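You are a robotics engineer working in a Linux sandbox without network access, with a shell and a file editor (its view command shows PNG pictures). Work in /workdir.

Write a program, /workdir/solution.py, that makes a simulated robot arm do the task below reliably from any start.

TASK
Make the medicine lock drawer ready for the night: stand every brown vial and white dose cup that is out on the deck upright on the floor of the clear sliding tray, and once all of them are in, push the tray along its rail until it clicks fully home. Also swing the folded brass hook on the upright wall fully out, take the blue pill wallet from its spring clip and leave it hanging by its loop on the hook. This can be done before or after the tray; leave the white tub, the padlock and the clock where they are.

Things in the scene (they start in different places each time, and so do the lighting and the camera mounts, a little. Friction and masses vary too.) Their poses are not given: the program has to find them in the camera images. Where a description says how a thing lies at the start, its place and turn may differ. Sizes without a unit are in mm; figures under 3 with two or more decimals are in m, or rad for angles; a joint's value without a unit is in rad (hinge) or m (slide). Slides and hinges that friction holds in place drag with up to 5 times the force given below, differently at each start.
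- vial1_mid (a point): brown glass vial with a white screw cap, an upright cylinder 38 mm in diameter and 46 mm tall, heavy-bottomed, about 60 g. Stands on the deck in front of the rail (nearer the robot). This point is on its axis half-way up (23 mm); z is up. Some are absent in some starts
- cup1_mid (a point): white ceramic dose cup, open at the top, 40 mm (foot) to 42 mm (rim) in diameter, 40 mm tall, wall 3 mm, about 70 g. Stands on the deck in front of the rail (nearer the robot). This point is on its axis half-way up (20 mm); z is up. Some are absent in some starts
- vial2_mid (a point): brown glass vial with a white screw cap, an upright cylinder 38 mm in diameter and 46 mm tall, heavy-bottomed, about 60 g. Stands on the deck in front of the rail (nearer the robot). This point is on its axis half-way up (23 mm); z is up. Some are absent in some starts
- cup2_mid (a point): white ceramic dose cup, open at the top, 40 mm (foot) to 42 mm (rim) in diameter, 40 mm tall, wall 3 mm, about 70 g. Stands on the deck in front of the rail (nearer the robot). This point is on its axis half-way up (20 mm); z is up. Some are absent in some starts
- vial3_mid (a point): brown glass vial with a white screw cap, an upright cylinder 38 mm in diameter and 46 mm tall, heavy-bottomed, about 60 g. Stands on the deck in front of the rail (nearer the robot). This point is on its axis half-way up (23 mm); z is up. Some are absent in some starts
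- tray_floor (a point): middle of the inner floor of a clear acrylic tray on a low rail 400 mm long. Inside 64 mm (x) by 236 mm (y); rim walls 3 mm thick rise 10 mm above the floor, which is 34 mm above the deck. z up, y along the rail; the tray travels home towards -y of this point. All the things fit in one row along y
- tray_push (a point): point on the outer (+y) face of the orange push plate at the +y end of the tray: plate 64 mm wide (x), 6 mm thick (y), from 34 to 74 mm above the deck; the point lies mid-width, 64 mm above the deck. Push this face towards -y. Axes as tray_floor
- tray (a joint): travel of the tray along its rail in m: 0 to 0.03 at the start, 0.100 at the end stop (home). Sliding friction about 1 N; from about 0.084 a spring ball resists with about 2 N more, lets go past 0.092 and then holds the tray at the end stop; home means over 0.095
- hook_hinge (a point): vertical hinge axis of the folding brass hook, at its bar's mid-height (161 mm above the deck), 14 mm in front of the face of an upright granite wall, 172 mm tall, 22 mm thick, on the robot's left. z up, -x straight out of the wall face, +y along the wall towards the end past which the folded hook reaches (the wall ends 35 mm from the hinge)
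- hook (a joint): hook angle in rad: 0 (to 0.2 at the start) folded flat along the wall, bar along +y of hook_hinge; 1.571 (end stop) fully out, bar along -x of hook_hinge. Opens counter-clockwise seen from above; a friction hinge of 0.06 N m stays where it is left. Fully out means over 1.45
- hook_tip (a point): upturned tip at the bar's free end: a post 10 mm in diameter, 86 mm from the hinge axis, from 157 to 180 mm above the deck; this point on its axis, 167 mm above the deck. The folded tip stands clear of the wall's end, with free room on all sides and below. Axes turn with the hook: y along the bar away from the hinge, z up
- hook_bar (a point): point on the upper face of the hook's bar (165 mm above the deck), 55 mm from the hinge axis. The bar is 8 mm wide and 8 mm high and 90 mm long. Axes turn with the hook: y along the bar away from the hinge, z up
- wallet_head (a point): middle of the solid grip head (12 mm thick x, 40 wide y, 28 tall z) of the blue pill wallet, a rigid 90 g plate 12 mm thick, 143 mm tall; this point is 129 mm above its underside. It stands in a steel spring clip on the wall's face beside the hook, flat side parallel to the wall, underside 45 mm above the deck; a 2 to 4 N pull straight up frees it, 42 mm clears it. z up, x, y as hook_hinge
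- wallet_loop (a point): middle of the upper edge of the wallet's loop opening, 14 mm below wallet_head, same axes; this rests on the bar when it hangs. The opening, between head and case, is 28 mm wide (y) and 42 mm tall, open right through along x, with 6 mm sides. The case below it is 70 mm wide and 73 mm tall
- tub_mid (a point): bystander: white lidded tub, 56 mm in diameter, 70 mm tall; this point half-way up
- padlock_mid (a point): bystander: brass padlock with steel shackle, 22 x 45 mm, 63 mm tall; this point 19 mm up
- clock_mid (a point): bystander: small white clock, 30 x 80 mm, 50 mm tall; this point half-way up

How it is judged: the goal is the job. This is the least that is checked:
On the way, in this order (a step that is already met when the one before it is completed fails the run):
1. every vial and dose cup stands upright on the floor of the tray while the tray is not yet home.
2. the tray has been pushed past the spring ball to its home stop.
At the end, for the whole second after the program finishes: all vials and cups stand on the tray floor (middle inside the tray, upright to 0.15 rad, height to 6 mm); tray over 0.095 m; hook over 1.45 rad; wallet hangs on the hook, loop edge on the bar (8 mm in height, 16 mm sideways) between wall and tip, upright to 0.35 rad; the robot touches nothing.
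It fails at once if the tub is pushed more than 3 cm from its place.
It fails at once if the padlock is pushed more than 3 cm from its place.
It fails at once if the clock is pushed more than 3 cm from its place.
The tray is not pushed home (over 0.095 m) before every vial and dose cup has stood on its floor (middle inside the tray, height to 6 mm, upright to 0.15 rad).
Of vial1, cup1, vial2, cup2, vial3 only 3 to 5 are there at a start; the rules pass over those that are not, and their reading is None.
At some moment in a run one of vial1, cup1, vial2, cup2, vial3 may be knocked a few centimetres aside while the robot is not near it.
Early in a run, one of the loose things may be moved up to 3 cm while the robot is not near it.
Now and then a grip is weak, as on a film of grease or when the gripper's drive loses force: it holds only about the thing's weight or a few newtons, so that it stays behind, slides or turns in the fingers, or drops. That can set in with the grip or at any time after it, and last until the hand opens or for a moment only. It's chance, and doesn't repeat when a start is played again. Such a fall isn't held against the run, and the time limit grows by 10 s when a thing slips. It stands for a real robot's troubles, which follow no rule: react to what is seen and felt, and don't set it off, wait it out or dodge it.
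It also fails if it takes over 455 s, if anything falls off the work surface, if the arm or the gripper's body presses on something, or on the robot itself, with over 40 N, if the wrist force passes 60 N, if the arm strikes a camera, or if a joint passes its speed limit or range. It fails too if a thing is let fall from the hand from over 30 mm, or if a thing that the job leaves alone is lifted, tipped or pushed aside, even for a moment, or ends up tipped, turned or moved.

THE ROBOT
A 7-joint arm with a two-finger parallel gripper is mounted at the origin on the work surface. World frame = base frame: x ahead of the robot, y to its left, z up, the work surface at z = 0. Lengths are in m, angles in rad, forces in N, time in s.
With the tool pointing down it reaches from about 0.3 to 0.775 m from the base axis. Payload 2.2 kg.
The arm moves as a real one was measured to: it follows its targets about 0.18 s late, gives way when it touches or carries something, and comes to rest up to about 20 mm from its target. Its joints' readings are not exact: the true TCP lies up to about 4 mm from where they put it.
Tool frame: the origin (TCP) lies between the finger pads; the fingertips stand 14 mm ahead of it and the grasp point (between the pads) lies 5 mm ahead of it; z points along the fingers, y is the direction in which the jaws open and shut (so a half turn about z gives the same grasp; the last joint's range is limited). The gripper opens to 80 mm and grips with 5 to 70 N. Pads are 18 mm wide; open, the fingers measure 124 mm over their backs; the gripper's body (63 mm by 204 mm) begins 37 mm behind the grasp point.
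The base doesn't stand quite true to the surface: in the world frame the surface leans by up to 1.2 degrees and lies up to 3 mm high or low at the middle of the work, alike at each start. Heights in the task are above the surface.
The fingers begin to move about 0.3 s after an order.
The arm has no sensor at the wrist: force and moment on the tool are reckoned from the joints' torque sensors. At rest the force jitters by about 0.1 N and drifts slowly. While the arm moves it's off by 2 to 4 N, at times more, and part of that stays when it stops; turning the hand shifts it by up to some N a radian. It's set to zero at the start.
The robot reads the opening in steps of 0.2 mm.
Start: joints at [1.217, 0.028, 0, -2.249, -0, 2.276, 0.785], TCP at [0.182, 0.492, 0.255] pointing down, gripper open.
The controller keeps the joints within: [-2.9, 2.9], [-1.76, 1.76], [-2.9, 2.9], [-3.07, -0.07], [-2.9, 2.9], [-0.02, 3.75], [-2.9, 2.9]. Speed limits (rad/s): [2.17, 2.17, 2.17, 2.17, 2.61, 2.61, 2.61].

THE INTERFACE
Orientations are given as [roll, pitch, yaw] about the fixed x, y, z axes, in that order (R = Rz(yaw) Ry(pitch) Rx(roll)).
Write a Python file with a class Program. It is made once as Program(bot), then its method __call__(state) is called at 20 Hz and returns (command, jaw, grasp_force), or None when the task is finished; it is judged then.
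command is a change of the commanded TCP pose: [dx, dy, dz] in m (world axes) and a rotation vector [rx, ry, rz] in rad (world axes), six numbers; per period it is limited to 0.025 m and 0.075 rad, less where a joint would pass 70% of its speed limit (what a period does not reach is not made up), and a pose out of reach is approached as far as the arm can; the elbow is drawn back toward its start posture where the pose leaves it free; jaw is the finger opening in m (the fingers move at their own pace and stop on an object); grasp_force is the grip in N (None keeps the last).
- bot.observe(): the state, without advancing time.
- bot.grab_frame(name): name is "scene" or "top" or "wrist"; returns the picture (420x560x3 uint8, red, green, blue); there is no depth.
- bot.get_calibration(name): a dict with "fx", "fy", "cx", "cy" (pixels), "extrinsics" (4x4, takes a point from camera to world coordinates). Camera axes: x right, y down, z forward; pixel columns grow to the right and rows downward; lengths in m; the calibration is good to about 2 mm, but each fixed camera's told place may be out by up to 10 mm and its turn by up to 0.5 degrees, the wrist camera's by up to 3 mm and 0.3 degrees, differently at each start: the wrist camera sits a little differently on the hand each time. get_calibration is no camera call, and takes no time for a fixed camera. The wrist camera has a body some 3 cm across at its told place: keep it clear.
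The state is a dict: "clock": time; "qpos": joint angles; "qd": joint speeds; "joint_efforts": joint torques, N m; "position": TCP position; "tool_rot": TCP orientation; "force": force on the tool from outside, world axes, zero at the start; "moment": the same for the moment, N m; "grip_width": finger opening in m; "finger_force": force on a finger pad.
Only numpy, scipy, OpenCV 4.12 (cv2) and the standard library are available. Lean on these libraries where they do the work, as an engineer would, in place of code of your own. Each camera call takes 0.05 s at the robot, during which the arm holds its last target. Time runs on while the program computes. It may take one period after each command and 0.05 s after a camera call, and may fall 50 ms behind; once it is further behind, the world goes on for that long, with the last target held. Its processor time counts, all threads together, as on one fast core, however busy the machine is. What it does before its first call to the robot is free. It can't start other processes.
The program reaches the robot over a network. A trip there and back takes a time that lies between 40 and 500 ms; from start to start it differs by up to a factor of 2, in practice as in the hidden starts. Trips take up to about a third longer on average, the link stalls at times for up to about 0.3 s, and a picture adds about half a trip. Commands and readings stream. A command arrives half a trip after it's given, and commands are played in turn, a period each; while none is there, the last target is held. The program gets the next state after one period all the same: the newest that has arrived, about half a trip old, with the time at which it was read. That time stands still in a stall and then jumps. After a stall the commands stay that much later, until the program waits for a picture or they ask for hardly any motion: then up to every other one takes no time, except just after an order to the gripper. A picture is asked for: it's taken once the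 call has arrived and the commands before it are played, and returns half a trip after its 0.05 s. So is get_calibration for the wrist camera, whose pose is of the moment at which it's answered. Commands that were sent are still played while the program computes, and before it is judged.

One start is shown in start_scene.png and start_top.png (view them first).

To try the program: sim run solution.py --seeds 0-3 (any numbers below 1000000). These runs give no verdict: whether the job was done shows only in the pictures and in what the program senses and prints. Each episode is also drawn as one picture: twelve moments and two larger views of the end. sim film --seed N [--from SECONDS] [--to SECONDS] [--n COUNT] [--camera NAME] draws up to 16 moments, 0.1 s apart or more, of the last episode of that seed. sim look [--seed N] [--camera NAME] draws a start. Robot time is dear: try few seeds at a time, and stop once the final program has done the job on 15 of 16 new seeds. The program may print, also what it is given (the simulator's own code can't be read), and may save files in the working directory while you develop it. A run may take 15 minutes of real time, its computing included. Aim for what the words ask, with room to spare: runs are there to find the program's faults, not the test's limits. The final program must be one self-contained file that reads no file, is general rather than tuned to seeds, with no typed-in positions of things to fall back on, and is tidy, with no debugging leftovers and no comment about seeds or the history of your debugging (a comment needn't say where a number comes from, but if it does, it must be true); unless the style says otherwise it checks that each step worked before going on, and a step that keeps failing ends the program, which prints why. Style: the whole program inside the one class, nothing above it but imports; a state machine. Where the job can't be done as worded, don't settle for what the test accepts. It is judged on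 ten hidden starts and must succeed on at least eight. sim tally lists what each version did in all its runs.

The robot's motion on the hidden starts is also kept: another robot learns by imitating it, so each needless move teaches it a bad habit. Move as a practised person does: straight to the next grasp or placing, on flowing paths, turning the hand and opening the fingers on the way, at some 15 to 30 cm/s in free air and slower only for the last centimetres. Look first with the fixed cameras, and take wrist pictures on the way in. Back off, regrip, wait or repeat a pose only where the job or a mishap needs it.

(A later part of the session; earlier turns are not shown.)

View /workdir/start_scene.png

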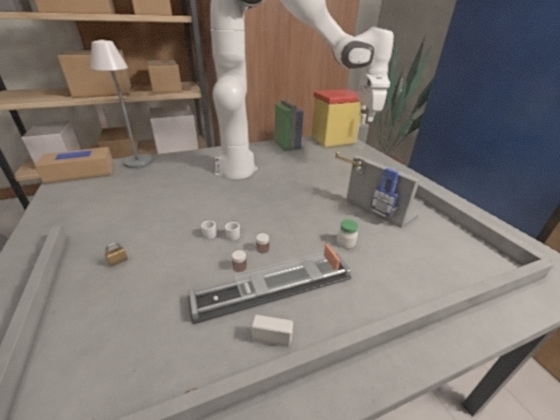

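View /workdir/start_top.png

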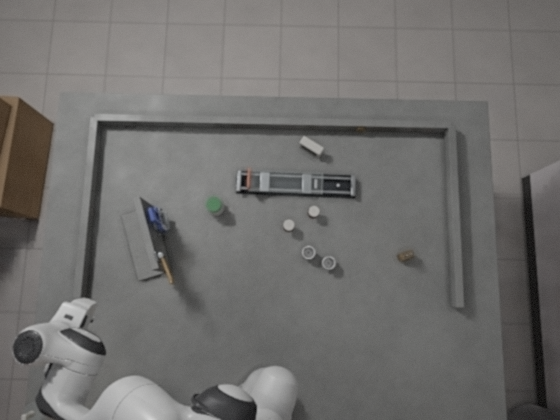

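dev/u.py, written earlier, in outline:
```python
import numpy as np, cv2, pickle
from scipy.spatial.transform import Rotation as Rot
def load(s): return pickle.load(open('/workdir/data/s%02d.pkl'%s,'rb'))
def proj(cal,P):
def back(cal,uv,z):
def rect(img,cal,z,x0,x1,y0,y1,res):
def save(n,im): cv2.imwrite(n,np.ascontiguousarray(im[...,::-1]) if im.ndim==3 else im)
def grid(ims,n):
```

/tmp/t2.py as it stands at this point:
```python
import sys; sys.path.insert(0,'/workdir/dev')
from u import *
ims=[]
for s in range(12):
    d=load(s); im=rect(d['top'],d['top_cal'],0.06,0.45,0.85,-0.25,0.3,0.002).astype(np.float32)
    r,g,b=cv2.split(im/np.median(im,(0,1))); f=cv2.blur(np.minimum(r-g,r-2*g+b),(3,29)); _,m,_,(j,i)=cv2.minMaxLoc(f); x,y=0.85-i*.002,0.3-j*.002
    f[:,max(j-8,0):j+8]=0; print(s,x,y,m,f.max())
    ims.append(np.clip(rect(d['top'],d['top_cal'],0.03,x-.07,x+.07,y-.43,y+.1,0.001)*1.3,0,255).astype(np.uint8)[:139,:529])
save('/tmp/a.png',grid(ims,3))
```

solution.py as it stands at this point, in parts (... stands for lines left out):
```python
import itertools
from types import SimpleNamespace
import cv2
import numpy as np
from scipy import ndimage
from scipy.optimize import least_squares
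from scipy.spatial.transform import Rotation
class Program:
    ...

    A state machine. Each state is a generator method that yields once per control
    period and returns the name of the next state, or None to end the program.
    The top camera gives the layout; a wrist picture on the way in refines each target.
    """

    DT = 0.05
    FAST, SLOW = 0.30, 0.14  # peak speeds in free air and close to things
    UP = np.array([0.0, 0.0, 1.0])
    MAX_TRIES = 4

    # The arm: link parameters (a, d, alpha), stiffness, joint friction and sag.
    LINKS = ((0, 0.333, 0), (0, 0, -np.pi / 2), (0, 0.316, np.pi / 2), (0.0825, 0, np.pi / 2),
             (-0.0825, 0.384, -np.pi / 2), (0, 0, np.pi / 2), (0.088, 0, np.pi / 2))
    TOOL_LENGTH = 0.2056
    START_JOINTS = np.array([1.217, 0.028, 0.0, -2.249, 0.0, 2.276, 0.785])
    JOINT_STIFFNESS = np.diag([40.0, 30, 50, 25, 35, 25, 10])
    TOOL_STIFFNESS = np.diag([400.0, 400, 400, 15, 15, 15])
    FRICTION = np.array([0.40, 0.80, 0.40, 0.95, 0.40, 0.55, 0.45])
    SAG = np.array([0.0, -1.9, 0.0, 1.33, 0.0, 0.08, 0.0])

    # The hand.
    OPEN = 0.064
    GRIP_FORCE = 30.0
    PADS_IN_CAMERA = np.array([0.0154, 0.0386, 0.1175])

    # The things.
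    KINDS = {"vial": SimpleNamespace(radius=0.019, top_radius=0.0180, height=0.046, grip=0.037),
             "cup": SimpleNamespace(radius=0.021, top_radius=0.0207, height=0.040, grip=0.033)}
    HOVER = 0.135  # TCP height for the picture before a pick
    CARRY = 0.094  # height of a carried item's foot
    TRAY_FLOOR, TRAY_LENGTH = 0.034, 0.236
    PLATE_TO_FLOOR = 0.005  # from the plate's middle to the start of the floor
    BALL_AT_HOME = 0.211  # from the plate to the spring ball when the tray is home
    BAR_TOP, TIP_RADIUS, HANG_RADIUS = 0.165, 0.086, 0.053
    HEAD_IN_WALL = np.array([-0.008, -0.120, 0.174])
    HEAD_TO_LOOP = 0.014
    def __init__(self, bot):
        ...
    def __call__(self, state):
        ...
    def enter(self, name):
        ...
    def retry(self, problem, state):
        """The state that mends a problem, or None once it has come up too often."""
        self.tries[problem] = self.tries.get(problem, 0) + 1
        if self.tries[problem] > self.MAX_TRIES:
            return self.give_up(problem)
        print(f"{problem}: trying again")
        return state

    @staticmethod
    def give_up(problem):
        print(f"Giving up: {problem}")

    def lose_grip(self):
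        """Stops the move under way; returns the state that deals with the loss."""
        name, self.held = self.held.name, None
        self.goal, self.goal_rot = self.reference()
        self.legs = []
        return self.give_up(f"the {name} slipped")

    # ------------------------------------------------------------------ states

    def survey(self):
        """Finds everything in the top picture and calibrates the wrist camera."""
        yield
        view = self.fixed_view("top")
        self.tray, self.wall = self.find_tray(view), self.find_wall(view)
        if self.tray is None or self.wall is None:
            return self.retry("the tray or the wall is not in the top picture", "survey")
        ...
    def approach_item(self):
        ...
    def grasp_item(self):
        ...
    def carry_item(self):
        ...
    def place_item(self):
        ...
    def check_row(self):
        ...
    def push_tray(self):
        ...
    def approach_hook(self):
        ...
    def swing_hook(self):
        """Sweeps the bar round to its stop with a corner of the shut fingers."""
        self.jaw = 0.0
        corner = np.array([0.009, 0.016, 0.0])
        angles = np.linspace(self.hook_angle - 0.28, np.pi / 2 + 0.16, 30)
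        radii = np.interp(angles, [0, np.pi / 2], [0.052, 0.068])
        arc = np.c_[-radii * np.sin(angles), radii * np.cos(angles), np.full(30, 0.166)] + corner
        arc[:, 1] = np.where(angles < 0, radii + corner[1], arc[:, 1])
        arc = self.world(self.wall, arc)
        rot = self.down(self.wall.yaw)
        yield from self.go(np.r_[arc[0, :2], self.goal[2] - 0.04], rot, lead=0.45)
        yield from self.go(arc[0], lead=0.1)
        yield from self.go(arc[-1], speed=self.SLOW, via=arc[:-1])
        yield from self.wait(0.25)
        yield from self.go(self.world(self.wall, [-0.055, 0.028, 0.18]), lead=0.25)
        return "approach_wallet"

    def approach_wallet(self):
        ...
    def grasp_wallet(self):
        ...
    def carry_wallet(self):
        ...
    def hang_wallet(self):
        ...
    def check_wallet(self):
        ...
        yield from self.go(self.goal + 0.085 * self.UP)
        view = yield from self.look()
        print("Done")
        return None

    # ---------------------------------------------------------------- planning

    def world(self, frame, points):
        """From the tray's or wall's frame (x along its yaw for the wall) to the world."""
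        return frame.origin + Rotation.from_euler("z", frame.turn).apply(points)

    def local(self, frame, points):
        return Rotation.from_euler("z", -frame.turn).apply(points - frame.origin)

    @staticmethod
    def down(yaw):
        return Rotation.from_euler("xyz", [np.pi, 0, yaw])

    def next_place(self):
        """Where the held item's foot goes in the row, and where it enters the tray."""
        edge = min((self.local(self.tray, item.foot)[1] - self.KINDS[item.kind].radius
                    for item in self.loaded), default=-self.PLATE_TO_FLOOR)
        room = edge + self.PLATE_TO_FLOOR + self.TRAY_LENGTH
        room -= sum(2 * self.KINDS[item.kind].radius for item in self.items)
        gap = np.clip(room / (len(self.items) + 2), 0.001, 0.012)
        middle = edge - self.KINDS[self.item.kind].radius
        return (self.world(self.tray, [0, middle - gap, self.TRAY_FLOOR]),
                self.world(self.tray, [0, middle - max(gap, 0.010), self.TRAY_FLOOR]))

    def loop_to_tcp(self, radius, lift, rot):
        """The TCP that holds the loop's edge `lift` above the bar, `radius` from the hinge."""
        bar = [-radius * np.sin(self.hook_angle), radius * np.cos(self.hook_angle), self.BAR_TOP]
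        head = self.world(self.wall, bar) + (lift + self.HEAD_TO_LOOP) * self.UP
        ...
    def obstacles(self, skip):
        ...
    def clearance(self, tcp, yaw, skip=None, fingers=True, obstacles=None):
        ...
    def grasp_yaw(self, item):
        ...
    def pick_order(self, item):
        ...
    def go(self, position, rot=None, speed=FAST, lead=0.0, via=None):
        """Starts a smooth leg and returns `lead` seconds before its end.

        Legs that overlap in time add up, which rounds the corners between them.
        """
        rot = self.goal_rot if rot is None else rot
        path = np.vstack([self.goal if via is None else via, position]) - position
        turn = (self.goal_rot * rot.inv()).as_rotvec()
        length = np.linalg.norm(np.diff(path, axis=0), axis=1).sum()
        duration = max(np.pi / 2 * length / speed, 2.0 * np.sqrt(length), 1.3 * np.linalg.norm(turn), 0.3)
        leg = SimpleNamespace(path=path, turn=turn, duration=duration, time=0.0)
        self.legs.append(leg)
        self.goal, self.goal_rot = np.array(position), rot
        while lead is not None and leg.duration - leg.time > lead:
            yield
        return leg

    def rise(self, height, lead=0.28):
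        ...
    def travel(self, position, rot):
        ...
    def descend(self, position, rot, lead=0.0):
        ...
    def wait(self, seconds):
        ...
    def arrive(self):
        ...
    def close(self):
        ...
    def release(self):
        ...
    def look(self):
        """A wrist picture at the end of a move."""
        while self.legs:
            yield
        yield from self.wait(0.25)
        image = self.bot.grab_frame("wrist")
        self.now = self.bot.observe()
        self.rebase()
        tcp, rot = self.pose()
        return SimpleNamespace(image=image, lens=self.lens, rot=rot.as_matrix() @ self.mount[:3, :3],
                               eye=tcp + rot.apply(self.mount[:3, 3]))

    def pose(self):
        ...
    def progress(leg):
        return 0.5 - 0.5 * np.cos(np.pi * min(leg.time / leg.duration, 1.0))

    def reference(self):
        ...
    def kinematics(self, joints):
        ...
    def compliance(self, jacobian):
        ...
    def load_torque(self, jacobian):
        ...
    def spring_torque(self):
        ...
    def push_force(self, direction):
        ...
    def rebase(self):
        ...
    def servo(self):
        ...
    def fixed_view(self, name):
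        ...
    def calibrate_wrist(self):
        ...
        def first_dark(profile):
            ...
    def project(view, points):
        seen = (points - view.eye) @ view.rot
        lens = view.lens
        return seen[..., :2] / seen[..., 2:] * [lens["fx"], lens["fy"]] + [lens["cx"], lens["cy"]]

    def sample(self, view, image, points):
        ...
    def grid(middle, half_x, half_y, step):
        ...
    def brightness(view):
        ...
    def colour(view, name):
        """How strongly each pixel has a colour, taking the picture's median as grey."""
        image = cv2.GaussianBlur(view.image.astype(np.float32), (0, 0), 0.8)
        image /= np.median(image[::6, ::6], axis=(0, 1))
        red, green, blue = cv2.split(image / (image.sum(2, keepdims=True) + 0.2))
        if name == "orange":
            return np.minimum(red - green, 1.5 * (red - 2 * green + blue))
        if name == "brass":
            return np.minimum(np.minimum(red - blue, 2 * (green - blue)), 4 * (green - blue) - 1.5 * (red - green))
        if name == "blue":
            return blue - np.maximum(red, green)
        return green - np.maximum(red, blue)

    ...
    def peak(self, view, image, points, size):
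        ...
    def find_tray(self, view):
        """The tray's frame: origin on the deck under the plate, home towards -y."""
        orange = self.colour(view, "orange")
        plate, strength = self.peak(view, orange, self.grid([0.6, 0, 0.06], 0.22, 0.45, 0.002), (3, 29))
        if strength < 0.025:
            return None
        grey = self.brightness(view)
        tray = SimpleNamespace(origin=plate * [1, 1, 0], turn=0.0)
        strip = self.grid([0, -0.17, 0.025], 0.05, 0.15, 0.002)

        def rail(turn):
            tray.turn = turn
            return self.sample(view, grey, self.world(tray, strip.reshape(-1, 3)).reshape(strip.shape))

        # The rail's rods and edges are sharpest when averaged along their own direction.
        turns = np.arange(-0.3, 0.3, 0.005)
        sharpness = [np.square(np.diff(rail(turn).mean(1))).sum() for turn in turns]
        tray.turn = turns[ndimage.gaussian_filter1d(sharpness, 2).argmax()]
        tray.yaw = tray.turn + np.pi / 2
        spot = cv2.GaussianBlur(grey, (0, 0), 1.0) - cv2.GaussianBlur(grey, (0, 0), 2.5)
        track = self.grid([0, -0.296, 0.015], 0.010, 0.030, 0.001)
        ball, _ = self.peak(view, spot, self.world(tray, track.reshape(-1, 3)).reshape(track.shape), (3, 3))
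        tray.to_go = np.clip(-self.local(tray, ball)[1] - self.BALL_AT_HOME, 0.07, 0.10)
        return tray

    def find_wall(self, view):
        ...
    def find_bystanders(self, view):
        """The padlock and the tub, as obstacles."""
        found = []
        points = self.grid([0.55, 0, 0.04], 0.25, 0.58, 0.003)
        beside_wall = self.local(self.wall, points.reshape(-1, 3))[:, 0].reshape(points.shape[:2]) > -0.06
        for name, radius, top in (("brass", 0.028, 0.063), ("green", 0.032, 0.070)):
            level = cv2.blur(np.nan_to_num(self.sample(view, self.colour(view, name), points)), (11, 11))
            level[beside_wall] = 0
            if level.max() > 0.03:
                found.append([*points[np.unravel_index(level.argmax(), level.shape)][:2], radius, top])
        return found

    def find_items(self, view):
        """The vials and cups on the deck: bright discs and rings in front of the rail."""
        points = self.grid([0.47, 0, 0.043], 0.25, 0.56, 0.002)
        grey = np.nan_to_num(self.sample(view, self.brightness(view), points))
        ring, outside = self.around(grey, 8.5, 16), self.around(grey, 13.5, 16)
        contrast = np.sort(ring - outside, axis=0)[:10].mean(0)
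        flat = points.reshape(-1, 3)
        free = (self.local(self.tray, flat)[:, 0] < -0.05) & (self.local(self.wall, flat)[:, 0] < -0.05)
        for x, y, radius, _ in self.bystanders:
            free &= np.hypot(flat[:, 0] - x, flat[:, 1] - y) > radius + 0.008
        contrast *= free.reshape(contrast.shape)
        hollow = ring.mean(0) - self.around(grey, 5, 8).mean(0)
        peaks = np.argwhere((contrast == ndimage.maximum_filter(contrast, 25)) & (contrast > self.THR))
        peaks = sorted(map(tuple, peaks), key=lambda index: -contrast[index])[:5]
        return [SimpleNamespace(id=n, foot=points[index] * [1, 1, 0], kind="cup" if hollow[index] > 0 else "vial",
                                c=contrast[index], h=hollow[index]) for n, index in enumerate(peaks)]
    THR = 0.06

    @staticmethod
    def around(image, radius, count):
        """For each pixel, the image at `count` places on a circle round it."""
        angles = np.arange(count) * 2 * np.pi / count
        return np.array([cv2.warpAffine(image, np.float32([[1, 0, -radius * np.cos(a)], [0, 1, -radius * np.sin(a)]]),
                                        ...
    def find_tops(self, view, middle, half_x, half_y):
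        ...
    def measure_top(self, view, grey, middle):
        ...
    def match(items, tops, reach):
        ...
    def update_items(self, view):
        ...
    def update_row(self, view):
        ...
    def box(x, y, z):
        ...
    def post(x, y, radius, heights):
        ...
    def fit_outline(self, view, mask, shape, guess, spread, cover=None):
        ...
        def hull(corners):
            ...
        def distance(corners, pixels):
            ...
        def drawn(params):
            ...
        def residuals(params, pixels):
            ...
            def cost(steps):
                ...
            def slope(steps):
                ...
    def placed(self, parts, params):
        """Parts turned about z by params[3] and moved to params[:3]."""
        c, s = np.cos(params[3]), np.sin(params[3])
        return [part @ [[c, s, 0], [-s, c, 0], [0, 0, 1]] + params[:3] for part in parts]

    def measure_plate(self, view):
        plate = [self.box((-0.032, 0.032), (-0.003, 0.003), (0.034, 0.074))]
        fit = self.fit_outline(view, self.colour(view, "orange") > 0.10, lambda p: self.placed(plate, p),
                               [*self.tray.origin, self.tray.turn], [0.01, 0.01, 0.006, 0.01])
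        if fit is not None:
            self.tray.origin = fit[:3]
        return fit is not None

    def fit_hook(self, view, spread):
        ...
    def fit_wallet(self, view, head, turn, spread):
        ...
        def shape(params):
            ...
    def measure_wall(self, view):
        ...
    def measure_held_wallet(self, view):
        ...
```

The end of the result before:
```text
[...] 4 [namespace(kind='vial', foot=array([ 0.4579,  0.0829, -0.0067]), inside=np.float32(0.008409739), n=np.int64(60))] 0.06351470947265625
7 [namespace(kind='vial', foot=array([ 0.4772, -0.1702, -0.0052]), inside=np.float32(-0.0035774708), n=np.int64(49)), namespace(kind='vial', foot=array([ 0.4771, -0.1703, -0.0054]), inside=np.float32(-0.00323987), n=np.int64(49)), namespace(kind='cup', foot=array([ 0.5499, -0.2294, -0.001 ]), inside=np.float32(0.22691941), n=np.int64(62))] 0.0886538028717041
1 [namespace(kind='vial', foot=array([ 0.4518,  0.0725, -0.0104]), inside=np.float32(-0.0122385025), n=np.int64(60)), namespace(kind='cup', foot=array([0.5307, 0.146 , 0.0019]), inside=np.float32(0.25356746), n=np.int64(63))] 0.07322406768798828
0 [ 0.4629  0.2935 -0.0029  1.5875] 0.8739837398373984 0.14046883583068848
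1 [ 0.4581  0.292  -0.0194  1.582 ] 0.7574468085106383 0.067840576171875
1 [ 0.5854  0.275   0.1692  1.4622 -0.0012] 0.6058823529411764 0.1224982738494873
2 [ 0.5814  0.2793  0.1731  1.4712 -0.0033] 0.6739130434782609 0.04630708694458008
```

```bash
cd /workdir; python3 - <<'E'
s=open('solution.py').read()
a=s.index("        ring, outside = self.around(grey, 8.5"); b=s.index("        flat = points.reshape(-1, 3)\n        free")
s=s[:a]+'''        inside, cap, rim, outside = (self.around(grey, radius, 16) for radius in (5.5, 7, 9.5, 13.5))
        disc = np.sort(np.minimum(cap, inside) - outside, axis=0)[:6].mean(0)
        ring = np.sort(rim - (inside + outside) / 2, axis=0)[:10].mean(0)
        ring = 2 * np.minimum(ring, 1.5 * (rim - outside).mean(0))
        contrast = np.maximum(disc, ring)
'''+s[b:]
s=s.replace("        hollow = ring.mean(0) - self.around(grey, 5, 8).mean(0)\n","        hollow = (rim - inside).mean(0)\n")
s=s.replace("THR = 0.06","THR = 0.12").replace("top_radius=0.0180","top_radius=0.0173").replace("[0.0154, 0.0386, 0.1175]","[0.0143, 0.0380, 0.1185]")
s=s.replace("seen = (points - view.eye) @ view.rot","seen = np.einsum(\"...i,ij->...j\", points - view.eye, view.rot)")
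a=s.index("    def world(self"); b=s.index("    @staticmethod\n    def down")
s=s[:a]+'''    @staticmethod
    def turned(points, angle):
        """Points turned about z."""
        c, s = np.cos(angle), np.sin(angle)
        return np.einsum("ij,...j->...i", [[c, -s, 0], [s, c, 0], [0, 0, 1]], points)

    def world(self, frame, points):
        """From the tray's or the wall's frame to the world."""
        return frame.origin + self.turned(points, frame.turn)

    def local(self, frame, points):
        return self.turned(points - frame.origin, -frame.turn)

'''+s[b:]
s=s.replace("self.world(tray, strip.reshape(-1, 3)).reshape(strip.shape)","self.world(tray, strip)").replace("self.world(tray, track.reshape(-1, 3)).reshape(track.shape)","self.world(tray, track)")
s=s.replace("self.local(self.wall, points.reshape(-1, 3))[:, 0].reshape(points.shape[:2])","self.local(self.wall, points)[..., 0]")
s=s.replace("        flat = points.reshape(-1, 3)\n","").replace("flat)[:, 0]","points)[..., 0]").replace("flat[:, 0]","points[..., 0]").replace("flat[:, 1]","points[..., 1]").replace("free.reshape(contrast.shape)","free")
s=s.replace('''        c, s = np.cos(params[3]), np.sin(params[3])
        return [part @ [[c, s, 0], [-s, c, 0], [0, 0, 1]] + params[:3] for part in parts]''','''        return [self.turned(part, params[3]) + params[:3] for part in parts]''')
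open('solution.py','w').write(s)
E
sed -i 's/time.time()/time.process_time()/g' /tmp/t.py; python3 /tmp/t.py | head -25 | cut -c1-170
cat > dev/harness.py <<'E'

import pickle, time
Base = Program
class Program(Base):
    def __init__(s, bot):
        s.log=[]; s.views=[]; s.fits=[]; s.name='data/run_%d.pkl'%(time.time()*1e6%1e12)
        np.set_printoptions(precision=4,suppress=True,linewidth=200)
        super().__init__(bot); print(s.name)
    def enter(s,name):
        if s.now is not None:
            tcp,_=s.pose(); print('%.1f'%s.now['clock'],name,'err',np.round((tcp-s.goal)*1e3,1),'w %.1f'%(s.now['grip_width']*1e3),'F',np.round(s.now['force'],1))
        super().enter(name)
    def look(s):
        while s.legs: yield
        g=s.goal.copy()
        v=yield from super().look()
        print('     look err',np.round((s.goal-g)*1e3,1))
        s.views.append((s.state,v,dict(s.now),pickle.dumps((s.tray,s.wall,s.items,s.loaded,s.item,s.held,s.hook_angle,s.wallet)))); return v
    def fixed_view(s,n):
        v=super().fixed_view(n); s.views.append((n,v,dict(s.now),None)); return v
    def find_tops(s,*a,**k):
        r=super().find_tops(*a,**k); print('     tops',[(t.kind,np.round(t.foot*1e3,1).tolist()) for t in r]); return r
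    def fit_outline(s,view,mask,shape,guess,*a,**k):
        s.last_fit=([],0); r=super().fit_outline(view,mask,shape,guess,*a,**k)
        print('     fit',r,'d',None if r is None else r-np.array(guess),'%.2f'%s.last_fit[1]); s.fits.append((len(s.views)-1,s.last_fit[0])); return r
    def push_force(s,d):
        r=super().push_force(d); print('     push %.1f'%r,s.now['force'],'to_go',s.tray.to_go,s.local(s.tray,s.pose()[0])); return r
    def __call__(s,st):
        try: r=super().__call__(st)
        except Exception:
            import traceback; print(traceback.format_exc()); r=None
        s.log.append((st,s.state,s.reference()[0],s.sent,s.sent_rot.as_rotvec(),s.jaw,s.drag.copy(),s.reference()[1].as_rotvec()))
        if r is None:
            for n in ('top','scene'): s.fixed_view(n)
            pickle.dump((s.log,s.views,s.fits),open(s.name,'wb'))
        return r
E
cat > dev/go.sh <<'E'
#!/bin/bash
# usage: go.sh seeds [extra harness]
cd /workdir; cat solution.py dev/harness.py $2 > dev/rec.py
sim run dev/rec.py --seeds $1 > /tmp/out.txt 2>&1
python3 - <<'P'
import re,os
t=open('/tmp/out.txt').read()
for s,n in re.findall(r'seed (\d+):.*?(data/run_\d+.pkl)',t,re.S):
    if os.path.exists(n): os.rename(n,'data/r%s.pkl'%s)
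P
cat /tmp/out.txt >> data/all.txt
E
chmod +x dev/go.sh
```

```text
0 0.96s [0.69  0.078] 0.065 0.100 [0.4738 0.3031] 1.47 0.14 [ 0.42  -0.388  0.711  0.176] [0.0155 0.0392 0.1179]
     ['cup 0.55 -0.22 c0.51 h0.26', 'cup 0.54 0.15 c0.43 h0.21', 'vial 0.46 -0.31 c0.42 h-0.35', 'vial 0.48 -0.17 c0.37 h-0.35', 'vial 0.46 0.09 c0.35 h-0.34']
1 0.77s [ 0.698 -0.014] -0.035 0.077 [0.4335 0.3145] 1.87 0.11 [ 0.411 -0.367  0.711  0.116] [0.0121 0.0388 0.1182]
     ['vial 0.52 -0.20 c0.42 h-0.37', 'vial 0.37 -0.26 c0.39 h-0.33', 'cup 0.55 -0.26 c0.37 h0.10', 'cup 0.54 -0.04 c0.37 h0.14', 'vial 0.50 0.10 c0.36 h-0.34']
2 0.74s [ 0.688 -0.052] -0.010 0.088 [0.4905 0.3047] 1.49 0.11 [ 0.408 -0.397  0.723  0.176] [0.0147 0.0395 0.1194]
     ['cup 0.55 -0.23 c0.47 h0.30', 'cup 0.46 0.08 c0.41 h0.21', 'vial 0.59 -0.09 c0.37 h-0.38', 'vial 0.56 0.00 c0.36 h-0.38', 'vial 0.44 -0.23 c0.35 h-0.35']
3 0.50s [0.666 0.104] -0.010 0.090 [0.4841 0.2809] 1.73 0.17 [ 0.447 -0.412  0.762  0.179] [0.0144 0.0376 0.1171]
     ['cup 0.49 0.00 c0.42 h0.29', 'cup 0.47 -0.18 c0.42 h0.27', 'vial 0.41 -0.24 c0.40 h-0.38', 'vial 0.54 -0.38 c0.33 h-0.33', 'vial 0.56 0.01 c0.32 h-0.32']
4 0.74s [0.696 0.04 ] -0.020 0.081 [0.3955 0.351 ] 1.49 0.19 [ 0.423 -0.439  0.723  0.164] [0.0144 0.0359 0.1205]
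     ['vial 0.40 -0.30 c0.40 h-0.41', 'vial 0.52 -0.03 c0.35 h-0.33', 'cup 0.52 -0.11 c0.33 h0.12', 'cup 0.44 -0.06 c0.33 h0.14', 'cup 0.38 -0.41 c0.02 h0.01']
5 0.41s [ 0.69 -0.03] -0.020 0.075 [0.4316 0.3271] 1.57 0.04 [ 0.405 -0.403  0.744  0.155] [0.0152 0.035  0.1194]
     ['cup 0.48 0.01 c0.45 h0.19', 'cup 0.51 -0.15 c0.43 h0.16', 'vial 0.49 0.14 c0.36 h-0.35', 'cup 0.32 0.24 c0.02 h0.00', 'cup 0.41 0.27 c0.02 h0.03']
6 0.41s [ 0.68  -0.106] -0.090 0.076 [0.4794 0.1921] 1.65 0.13 [ 0.474 -0.421  0.714  0.089] [0.0153 0.0382 0.1164]
     ['vial 0.49 -0.06 c0.36 h-0.34', 'vial 0.53 0.04 c0.34 h-0.31', 'cup 0.58 -0.22 c0.33 h0.19', 'vial 0.48 0.08 c0.33 h-0.32', 'cup 0.42 -0.15 c0.24 h0.07']
7 0.51s [ 0.626 -0.04 ] -0.045 0.090 [0.514  0.3165] 1.55 0.20 [ 0.417 -0.448  0.744  0.161] [0.0135 0.0377 0.1179]
     ['cup 0.43 -0.37 c0.53 h0.36', 'cup 0.50 -0.19 c0.46 h0.26', 'vial 0.44 -0.09 c0.41 h-0.38', 'vial 0.49 -0.04 c0.40 h-0.35', 'cup 0.55 -0.06 c0.05 h0.03']
8 0.39s [ 0.58 -0.04] -0.065 0.100 [0.495  0.2296] 1.81 0.02 [ 0.447 -0.406  0.711  0.131] [0.0132 0.0384 0.1179]
     ['cup 0.45 -0.32 c0.49 h0.21', 'vial 0.47 -0.01 c0.38 h-0.32', 'vial 0.42 -0.24 c0.36 h-0.39', 'vial 0.50 -0.26 c0.03 h-0.03', 'vial 0.50 -0.05 c0.02 h-0.00']
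9 1.30s [0.726 0.062] -0.100 0.076 [0.5452 0.2654] 1.81 0.00 [ 0.384 -0.412  0.723  0.185] [0.0156 0.0379 0.1175]
     ['vial 0.51 -0.27 c0.38 h-0.32', 'vial 0.50 -0.15 c0.38 h-0.37', 'vial 0.48 0.08 c0.37 h-0.35', 'cup 0.68 0.17 c0.03 h0.05', 'cup 0.68 0.12 c0.03 h0.04']
10 1.06s [0.648 0.008] 0.010 0.079 [0.5117 0.1932] 1.56 0.07 [ 0.402 -0.43   0.723  0.128] [0.0124 0.0389 0.1205]
     ['vial 0.54 -0.33 c0.49 h-0.34', 'vial 0.38 -0.21 c0.42 h-0.37', 'vial 0.52 -0.02 c0.40 h-0.35', 'cup 0.44 -0.07 c0.20 h0.03', 'vial 0.58 -0.05 c0.02 h-0.03']
11 0.41s [0.66  0.154] 0.035 0.100 [0.3757 0.3667] 1.46 0.20 [ 0.453 -0.424  0.774  0.164] [0.0154 0.0393 0.1198]
     ['cup 0.50 -0.22 c0.46 h0.13', 'vial 0.34 -0.24 c0.43 h-0.37', 'vial 0.54 0.08 c0.40 h-0.35', 'cup 0.62 -0.08 c0.03 h0.21', 'vial 0.59 0.06 c0.02 h-0.03']
[0.0143 0.038  0.1185] [0.0012 0.0013 0.0013]
```

```bash
cd /workdir; sed -i 's/THR = 0.12/THR = 0.11/' solution.py; time dev/go.sh 0; cat /tmp/out.txt
```

```text
seed 0: ran (12.56 s, 0.38 s of it while the program computed)
  peaks (forces smoothed over 0.04 s; joint_speed as a share of its limit): {'wrist_N': 3.46, 'joint_speed': 0.42}
  printed:
    data/run_218906763403.pkl
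    0.0 approach_item err [-0.1 -0.3 -2.4] w 80.6 F [0. 0. 0.]
         look err [-2.5 -0.7 -4.7]
         tops [('vial', [454.1, 87.5, -0.7]), ('cup', [531.1, 150.3, -1.2])]
    5.6 grasp_item err [0. 0. 0.] w 64.0 F [-7.5 -1.3  0.8]
    7.6 carry_item err [0. 0. 0.] w 40.2 F [-5.6 -0.1  0.8]
         look err [-0.1  2.2 -1.2]
         fit None d None 0.19
    Giving up: the plate is not in the wrist picture
    9.9 None err [0. 0. 0.] w 40.2 F [-4.4 -2.1 -1.5]
seed 0 drawn, picture: /workdir/pics/film_14_0.png
1 run

real	0m33.788s
user	0m0.091s
sys	0m0.102s
```

```bash
cd /workdir; cat > dev/show.py <<'E'
import sys; sys.path.insert(0,'/workdir/dev'); sys.path.insert(0,'/workdir')
from u import *
from solution import Program
log,views,fits=pickle.load(open('/workdir/data/r%s.pkl'%sys.argv[1],'rb'))
idx=[int(a) for a in sys.argv[2:]] or range(len(views)); ims=[]
for k in idx:
    k%=len(views); n,v=views[k][:2]; im=v.image.copy()
    for kk,parts in fits:
        if kk==k:
            for p in parts: cv2.polylines(im,[np.rint(cv2.convexHull(Program.project(v,p).astype(np.float32))).astype(np.int32)],True,(0,255,0),1)
    cv2.putText(im,'%d %s'%(k,n),(5,15),0,.5,(255,255,0),1); ims.append(im)
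save('/tmp/a.png',grid(ims,3 if len(ims)<10 else 4))
E
python3 dev/show.py 0 1 2 4
```

View /tmp/a.png

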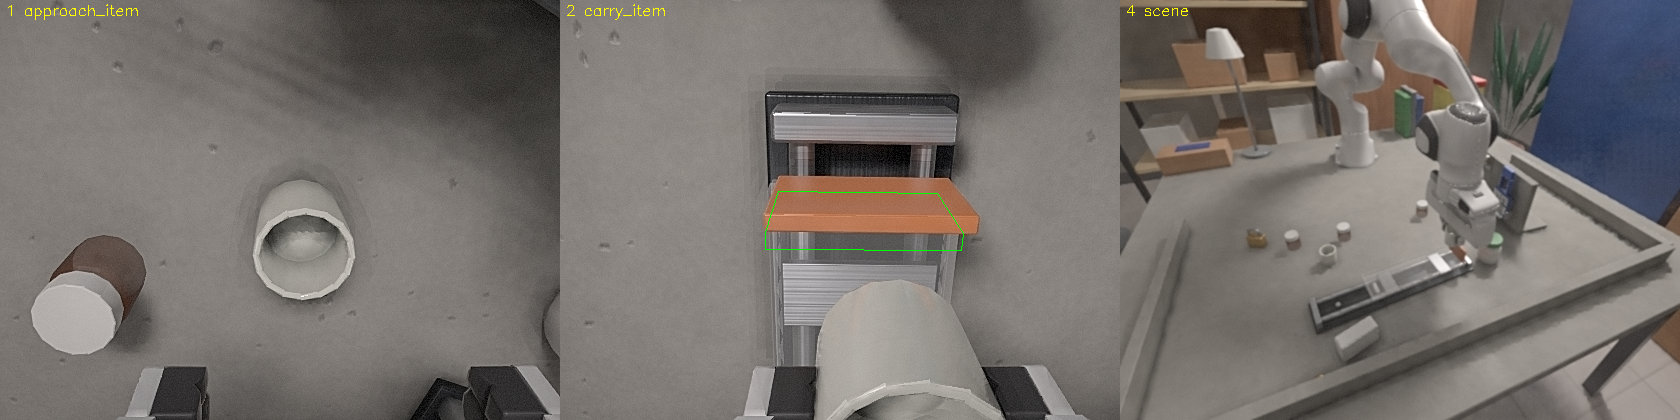

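```bash
cd /workdir; cat > /tmp/t.py <<'E'
import sys; sys.path.insert(0,'/workdir/dev'); sys.path.insert(0,'/workdir')
from u import *
from solution import Program
log,views,fits=pickle.load(open('/workdir/data/r0.pkl','rb'))
for k,pts in ((2,[(300,195),(300,223),(400,215),(300,320)]),(1,[(110,255)])):
    v=views[k][1]; c=Program.colour(v,'orange')
    for x,y in pts: print(v.image[y,x],c[y,x])
for i,l in enumerate(log):
    if i%3==0: st=l[0]; print(i,'%.2f'%st['clock'],l[1],np.round(l[2]*1e3),np.round((st['position']-l[2])*1e3,1),np.round((Rot.from_euler('xyz',st['tool_rot'])*Rot.from_rotvec(l[7]).inv()).as_rotvec()*1e3),np.round(l[6],1),'%.1f %.1f'%(st['grip_width']*1e3,st['finger_force']))
E
python3 /tmp/t.py
```

```text
[165 106  76] 0.10161303
[188 122  87] 0.0944045
[179 112  76] 0.0985746
[178 172 165] -0.008616418
[97 82 75] 0.042556867
0 0.00 survey [182. 492. 254.] [-0.1 -0.3 -2.4] [-4.  1. -0.] [0. 0. 0. 0. 0. 0. 0.] 80.6 0.0
3 1.88 approach_item [185. 489. 254.] [-3.1  2.5 -2.4] [-4.  1. -7.] [-1.  -1.  -1.  -1.   0.   0.4 -1. ] 79.9 0.0
6 2.02 approach_item [194. 481. 254.] [-12.   11.   -2.4] [ -4.   1. -26.] [-1.  -1.  -1.  -1.   0.1  1.  -1. ] 79.9 0.0
9 2.15 approach_item [208. 467. 254.] [-26.5  24.7  -2.4] [ -4.   1. -58.] [-1.  -1.  -1.  -1.  -0.1  1.  -1. ] 79.9 0.0
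12 2.32 approach_item [228. 449. 254.] [-46.1  43.3  -2.3] [  -4.    1. -100.] [-1.  -1.  -1.  -1.  -0.9  1.  -1. ] 79.9 0.0
15 2.48 approach_item [252. 426. 254.] [-68.3  65.5  -0.9] [  -1.    0. -148.] [-1. -1. -1. -1. -1.  1. -1.] 78.8 0.0
18 2.63 approach_item [279. 400. 254.] [-88.1  86.1  -0.2] [   4.   -1. -190.] [-1. -1. -1. -1. -1.  1. -1.] 66.1 0.0
21 2.77 approach_item [310. 371. 254.] [-104.8  103.4   -0.5] [   4.   -1. -229.] [-1. -1. -1. -1. -1.  1. -1.] 64.0 0.0
24 2.93 approach_item [342. 340. 254.] [-115.9  115.3   -0.5] [   4.   -0. -258.] [-1.  -1.  -1.  -0.8 -1.   1.  -1. ] 64.0 0.0
27 3.08 approach_item [374. 309. 254.] [-124.4  123.9   -0.2] [   5.    2. -281.] [-1.   0.5 -1.   0.7 -1.   0.5 -1. ] 64.0 0.0
30 3.21 approach_item [406. 279. 254.] [-133.7  132.7    0.1] [   7.    4. -303.] [-1.   1.  -1.   1.   0.  -0.6 -1. ] 64.0 0.0
33 3.38 approach_item [437. 250. 254.] [-130.9  129.1    0.6] [   9.    4. -300.] [-1.  1. -1.  1.  1. -1. -1.] 64.0 0.0
36 3.52 approach_item [465. 224. 254.] [-129.3  126.4    1. ] [  10.    4. -298.] [-1.  1. -1.  1.  1. -1. -1.] 64.0 0.0
39 3.67 approach_item [489. 201. 254.] [-122.4  117.1    0.8] [  12.    4. -279.] [-1.  1. -1.  1.  1. -1. -1.] 64.0 0.0
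42 3.83 approach_item [509. 182. 254.] [-110.5  103.     2.9] [  15.    2. -248.] [-1.  1. -1.  1.  1. -1. -1.] 64.0 0.0
45 3.98 approach_item [524. 168. 240.] [-96.5  87.4  17.3] [  11.   -2. -216.] [-1.   1.  -1.   1.   1.   0.5 -1. ] 64.0 0.0
48 4.13 approach_item [533. 159. 215.] [-76.2  66.3  43.2] [   7.   -6. -170.] [-1.   1.  -0.3  0.8  1.   1.  -1. ] 64.0 0.0
51 4.28 approach_item [536. 156. 184.] [-55.2  45.8  74. ] [   6.   -6. -122.] [-1.   1.   1.  -0.7  1.   1.  -1. ] 64.0 0.0
54 4.43 approach_item [536. 156. 156.] [-34.6  26.6 101. ] [  5.  -7. -76.] [-1.  1.  1. -1.  1.  1. -1.] 64.0 0.0
57 4.58 approach_item [536. 156. 138.] [-20.3  12.  111.2] [  5.  -4. -43.] [-1.  1.  1. -1.  1.  1. -1.] 64.0 0.0
60 4.73 approach_item [536. 156. 135.] [-8.9  1.  92.8] [  6.  -6. -19.] [-1.  1.  1. -1.  1.  1. -1.] 64.0 0.0
63 4.85 approach_item [536. 156. 135.] [-3.6 -1.8 69.3] [ 5. -8. -8.] [-1.  1.  1. -1.  1.  1. -1.] 64.0 0.0
66 5.73 grasp_item [533. 155. 127.] [0.3 0.6 3.3] [ 0.  0. 40.] [ 0.5  0.3 -0.7  0.   1.   1.   0. ] 64.0 0.0
69 5.89 grasp_item [532. 152. 111.] [ 1.3  3.3 19.5] [ -0.   0. 204.] [ 1.  1. -1. -1.  1.  1.  1.] 64.0 0.0
72 6.03 grasp_item [531. 150.  86.] [ 2.2  5.2 44.6] [ -0.   0. 336.] [ 0.8  1.  -0.5 -0.3  1.   1.   1. ] 64.0 0.0
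75 6.19 grasp_item [531. 150.  59.] [ 2.3  5.3 71.1] [ -0.   0. 347.] [-0.7  1.   1.   1.   1.   1.   0. ] 64.0 0.0
78 6.32 grasp_item [531. 150.  39.] [ 2.6  5.  90.7] [ -1.  -2. 321.] [-1.  1.  1.  1.  1.  1. -1.] 64.0 0.0
81 6.47 grasp_item [531. 150.  32.] [ 1.1  3.2 89.4] [ -2.  -7. 199.] [-1.  1.  1.  1.  1.  1. -1.] 64.0 0.0
84 6.64 grasp_item [531. 150.  32.] [-0.9  0.7 67.1] [-2. -7. 63.] [-1.  1.  1.  1.  1.  1. -1.] 64.0 0.0
87 6.79 grasp_item [531. 150.  32.] [-3.4  0.3 38.9] [-2. -4. 31.] [-1.  1.  1.  1.  1.  1. -1.] 64.0 0.0
90 6.93 grasp_item [531. 150.  32.] [-3.9 -1.1 14.5] [-5. -1. 26.] [-1.  1.  1.  1.  1.  1. -1.] 64.0 0.0
93 7.09 grasp_item [531. 150.  32.] [-2.9 -2.2 -1.2] [-5.  2. 24.] [-1.  1.  1.  1.  1.  1. -1.] 64.0 0.0
96 7.24 grasp_item [531. 150.  32.] [-1.3 -1.3 -3.2] [-1.  2. 22.] [-1.  1.  1.  1.  1.  1. -1.] 64.0 0.0
99 7.38 grasp_item [531. 150.  32.] [ 0.3 -0.1 -2.3] [ 3.  0. 21.] [-1.  1.  1.  1.  1.  1. -1.] 54.7 0.0
102 7.53 grasp_item [531. 150.  32.] [ 0.6  0.4 -2.3] [ 7.  1. 20.] [-1.  1.  1.  1.  1.  1. -1.] 40.2 28.2
105 7.64 carry_item [532. 151.  36.] [ 0.1  0.  -6. ] [ 1.  0. -0.] [-0.2 -0.7 -1.   0.  -0.4 -0.1  1. ] 40.2 30.0
108 7.83 carry_item [532. 151.  63.] [  0.4   0.1 -33.6] [3. 1. 3.] [ 1. -1. -1. -1. -1. -1.  1.] 40.2 30.0
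111 7.98 carry_item [536. 148.  98.] [ -3.1   2.7 -69. ] [3. 1. 5.] [ 1.  -1.  -1.  -0.5 -1.  -1.   1. ] 40.2 30.0
114 8.14 carry_item [555. 135. 122.] [-22.   15.6 -92.4] [4. 1. 8.] [-0.5 -0.5 -1.   1.  -1.  -1.  -0.5] 40.2 30.0
117 8.28 carry_item [586. 114. 125.] [-52.6  36.9 -93.8] [ 3. -1.  9.] [-1.   1.  -1.   1.   0.5 -1.  -1. ] 40.2 30.0
120 8.44 carry_item [623.  90. 125.] [-87.   64.4 -76.8] [ 3. -2. 13.] [-1.  1. -1.  1.  1. -1. -1.] 40.2 30.0
123 8.57 carry_item [657.  66. 125.] [-118.4   89.9  -48.7] [ 9. -1. 19.] [-1.  1. -1.  1.  1. -1. -1.] 40.2 30.0
126 8.74 carry_item [682.  50. 125.] [-131.8   97.6   -6.8] [16. -1. 17.] [-1.  1. -1.  1.  1. -1. -1.] 40.2 30.0
129 8.88 carry_item [692.  43. 125.] [-119.6   83.4    9.3] [21. -3. 10.] [-1.  1. -1.  1.  1. -1. -1.] 40.2 30.0
132 9.01 carry_item [692.  43. 125.] [-93.9  59.7  11.7] [19. -4.  5.] [-1.  1. -1.  1.  1. -1. -1.] 40.2 30.0
135 9.19 carry_item [692.  43. 125.] [-52.   27.3   7.3] [13. -2. -2.] [-1.  1. -1.  1.  1. -1. -1.] 40.2 30.0
```

```bash
cd /workdir; python3 - <<'E'
s=open('solution.py').read()
s=s.replace("1.5 * (red - 2 * green + blue)","4 * (red - 2 * green + blue)").replace('"orange") > 0.10','"orange") > 0.08')
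s=s.replace("        return 0.5 - 0.5 * np.cos(np.pi * min(leg.time / leg.duration, 1.0))","        time = min(leg.time / leg.duration, 1.0)\n        return time ** 3 * (10 - 15 * time + 6 * time ** 2)")
s=s.replace("max(np.pi / 2 * length / speed, 2.0 * np.sqrt(length), 1.3 *","max(1.875 * length / speed, 2.3 * np.sqrt(length), 1.4 *").replace("FAST, SLOW = 0.30, 0.14","FAST, SLOW = 0.34, 0.16")
s=s.replace("        yield from self.wait(0.25)\n        image","        yield from self.wait(0.3)\n        image")
open('solution.py','w').write(s)
E
time dev/go.sh 0; cat /tmp/out.txt; python3 dev/show.py 0
```

View /tmp/a.png

```text
seed 0: ran (31.2 s, 0.54 s of it while the program computed)
  peaks (forces smoothed over 0.04 s; joint_speed as a share of its limit): {'wrist_N': 22.01, 'joint_speed': 0.47}
  printed:
    data/run_218986029367.pkl
    0.0 approach_item err [-0.1 -0.3 -2.4] w 80.6 F [0. 0. 0.]
         look err [-3.  -0.7 -5.9]
         tops [('vial', [453.8, 87.7, -0.9]), ('cup', [530.8, 150.7, -1.3])]
    5.9 grasp_item err [0. 0. 0.] w 64.0 F [-6.5 -1.2  0.3]
    8.0 carry_item err [0. 0. 0.] w 40.2 F [-3.9  0.1  0.5]
         look err [ 0.1  2.1 -1. ]
         fit [ 0.6854  0.0704 -0.0021  0.0399] d [-0.0046 -0.0076 -0.0021 -0.0251] 0.97
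         tops []
    10.4 place_item err [0. 0. 0.] w 40.2 F [-4.4 -1.6 -0.3]
    12.9 approach_item err [ -1.3   1.4 -76. ] w 59.9 F [-2.9  1.3 -0. ]
         look err [-0.4 -1.8 -0.4]
         tops [('vial', [455.0, -307.6, -0.8]), ('vial', [476.3, -169.2, -2.7]), ('vial', [476.3, -169.2, -2.8]), ('cup', [548.5, -229.0, -1.5])]
    15.4 grasp_item err [0. 0. 0.] w 64.0 F [-3.5  0.2 -1. ]
    17.5 carry_item err [0. 0. 0.] w 40.9 F [-4.9 -0.1 -0.6]
         look err [ 0.2  5.7 -0.1]
         tops [('cup', [688.4, 42.1, 32.8])]
    20.3 place_item err [0. 0. 0.] w 40.9 F [-4.7  1.6  0.3]
    22.7 approach_item err [ -1.3  -0.  -75.5] w 59.9 F [-4.   2.4  0.6]
         look err [-0.4 -0.8  0.5]
         tops [('vial', [473.4, -163.6, 9.7])]
    25.3 grasp_item err [0. 0. 0.] w 64.0 F [-4.7  2.  -0.6]
    27.2 carry_item err [0. 0. 0.] w 37.2 F [-6.  -0.7 -1.4]
    Giving up: the item slipped
    28.3 None err [-98.1 -50.6 -55.4] w 22.7 F [-5.   0.2 -3.4]
seed 0 drawn, picture: /workdir/pics/film_15_0.png
1 run

real	1m0.720s
user	0m0.100s
sys	0m0.028s
```

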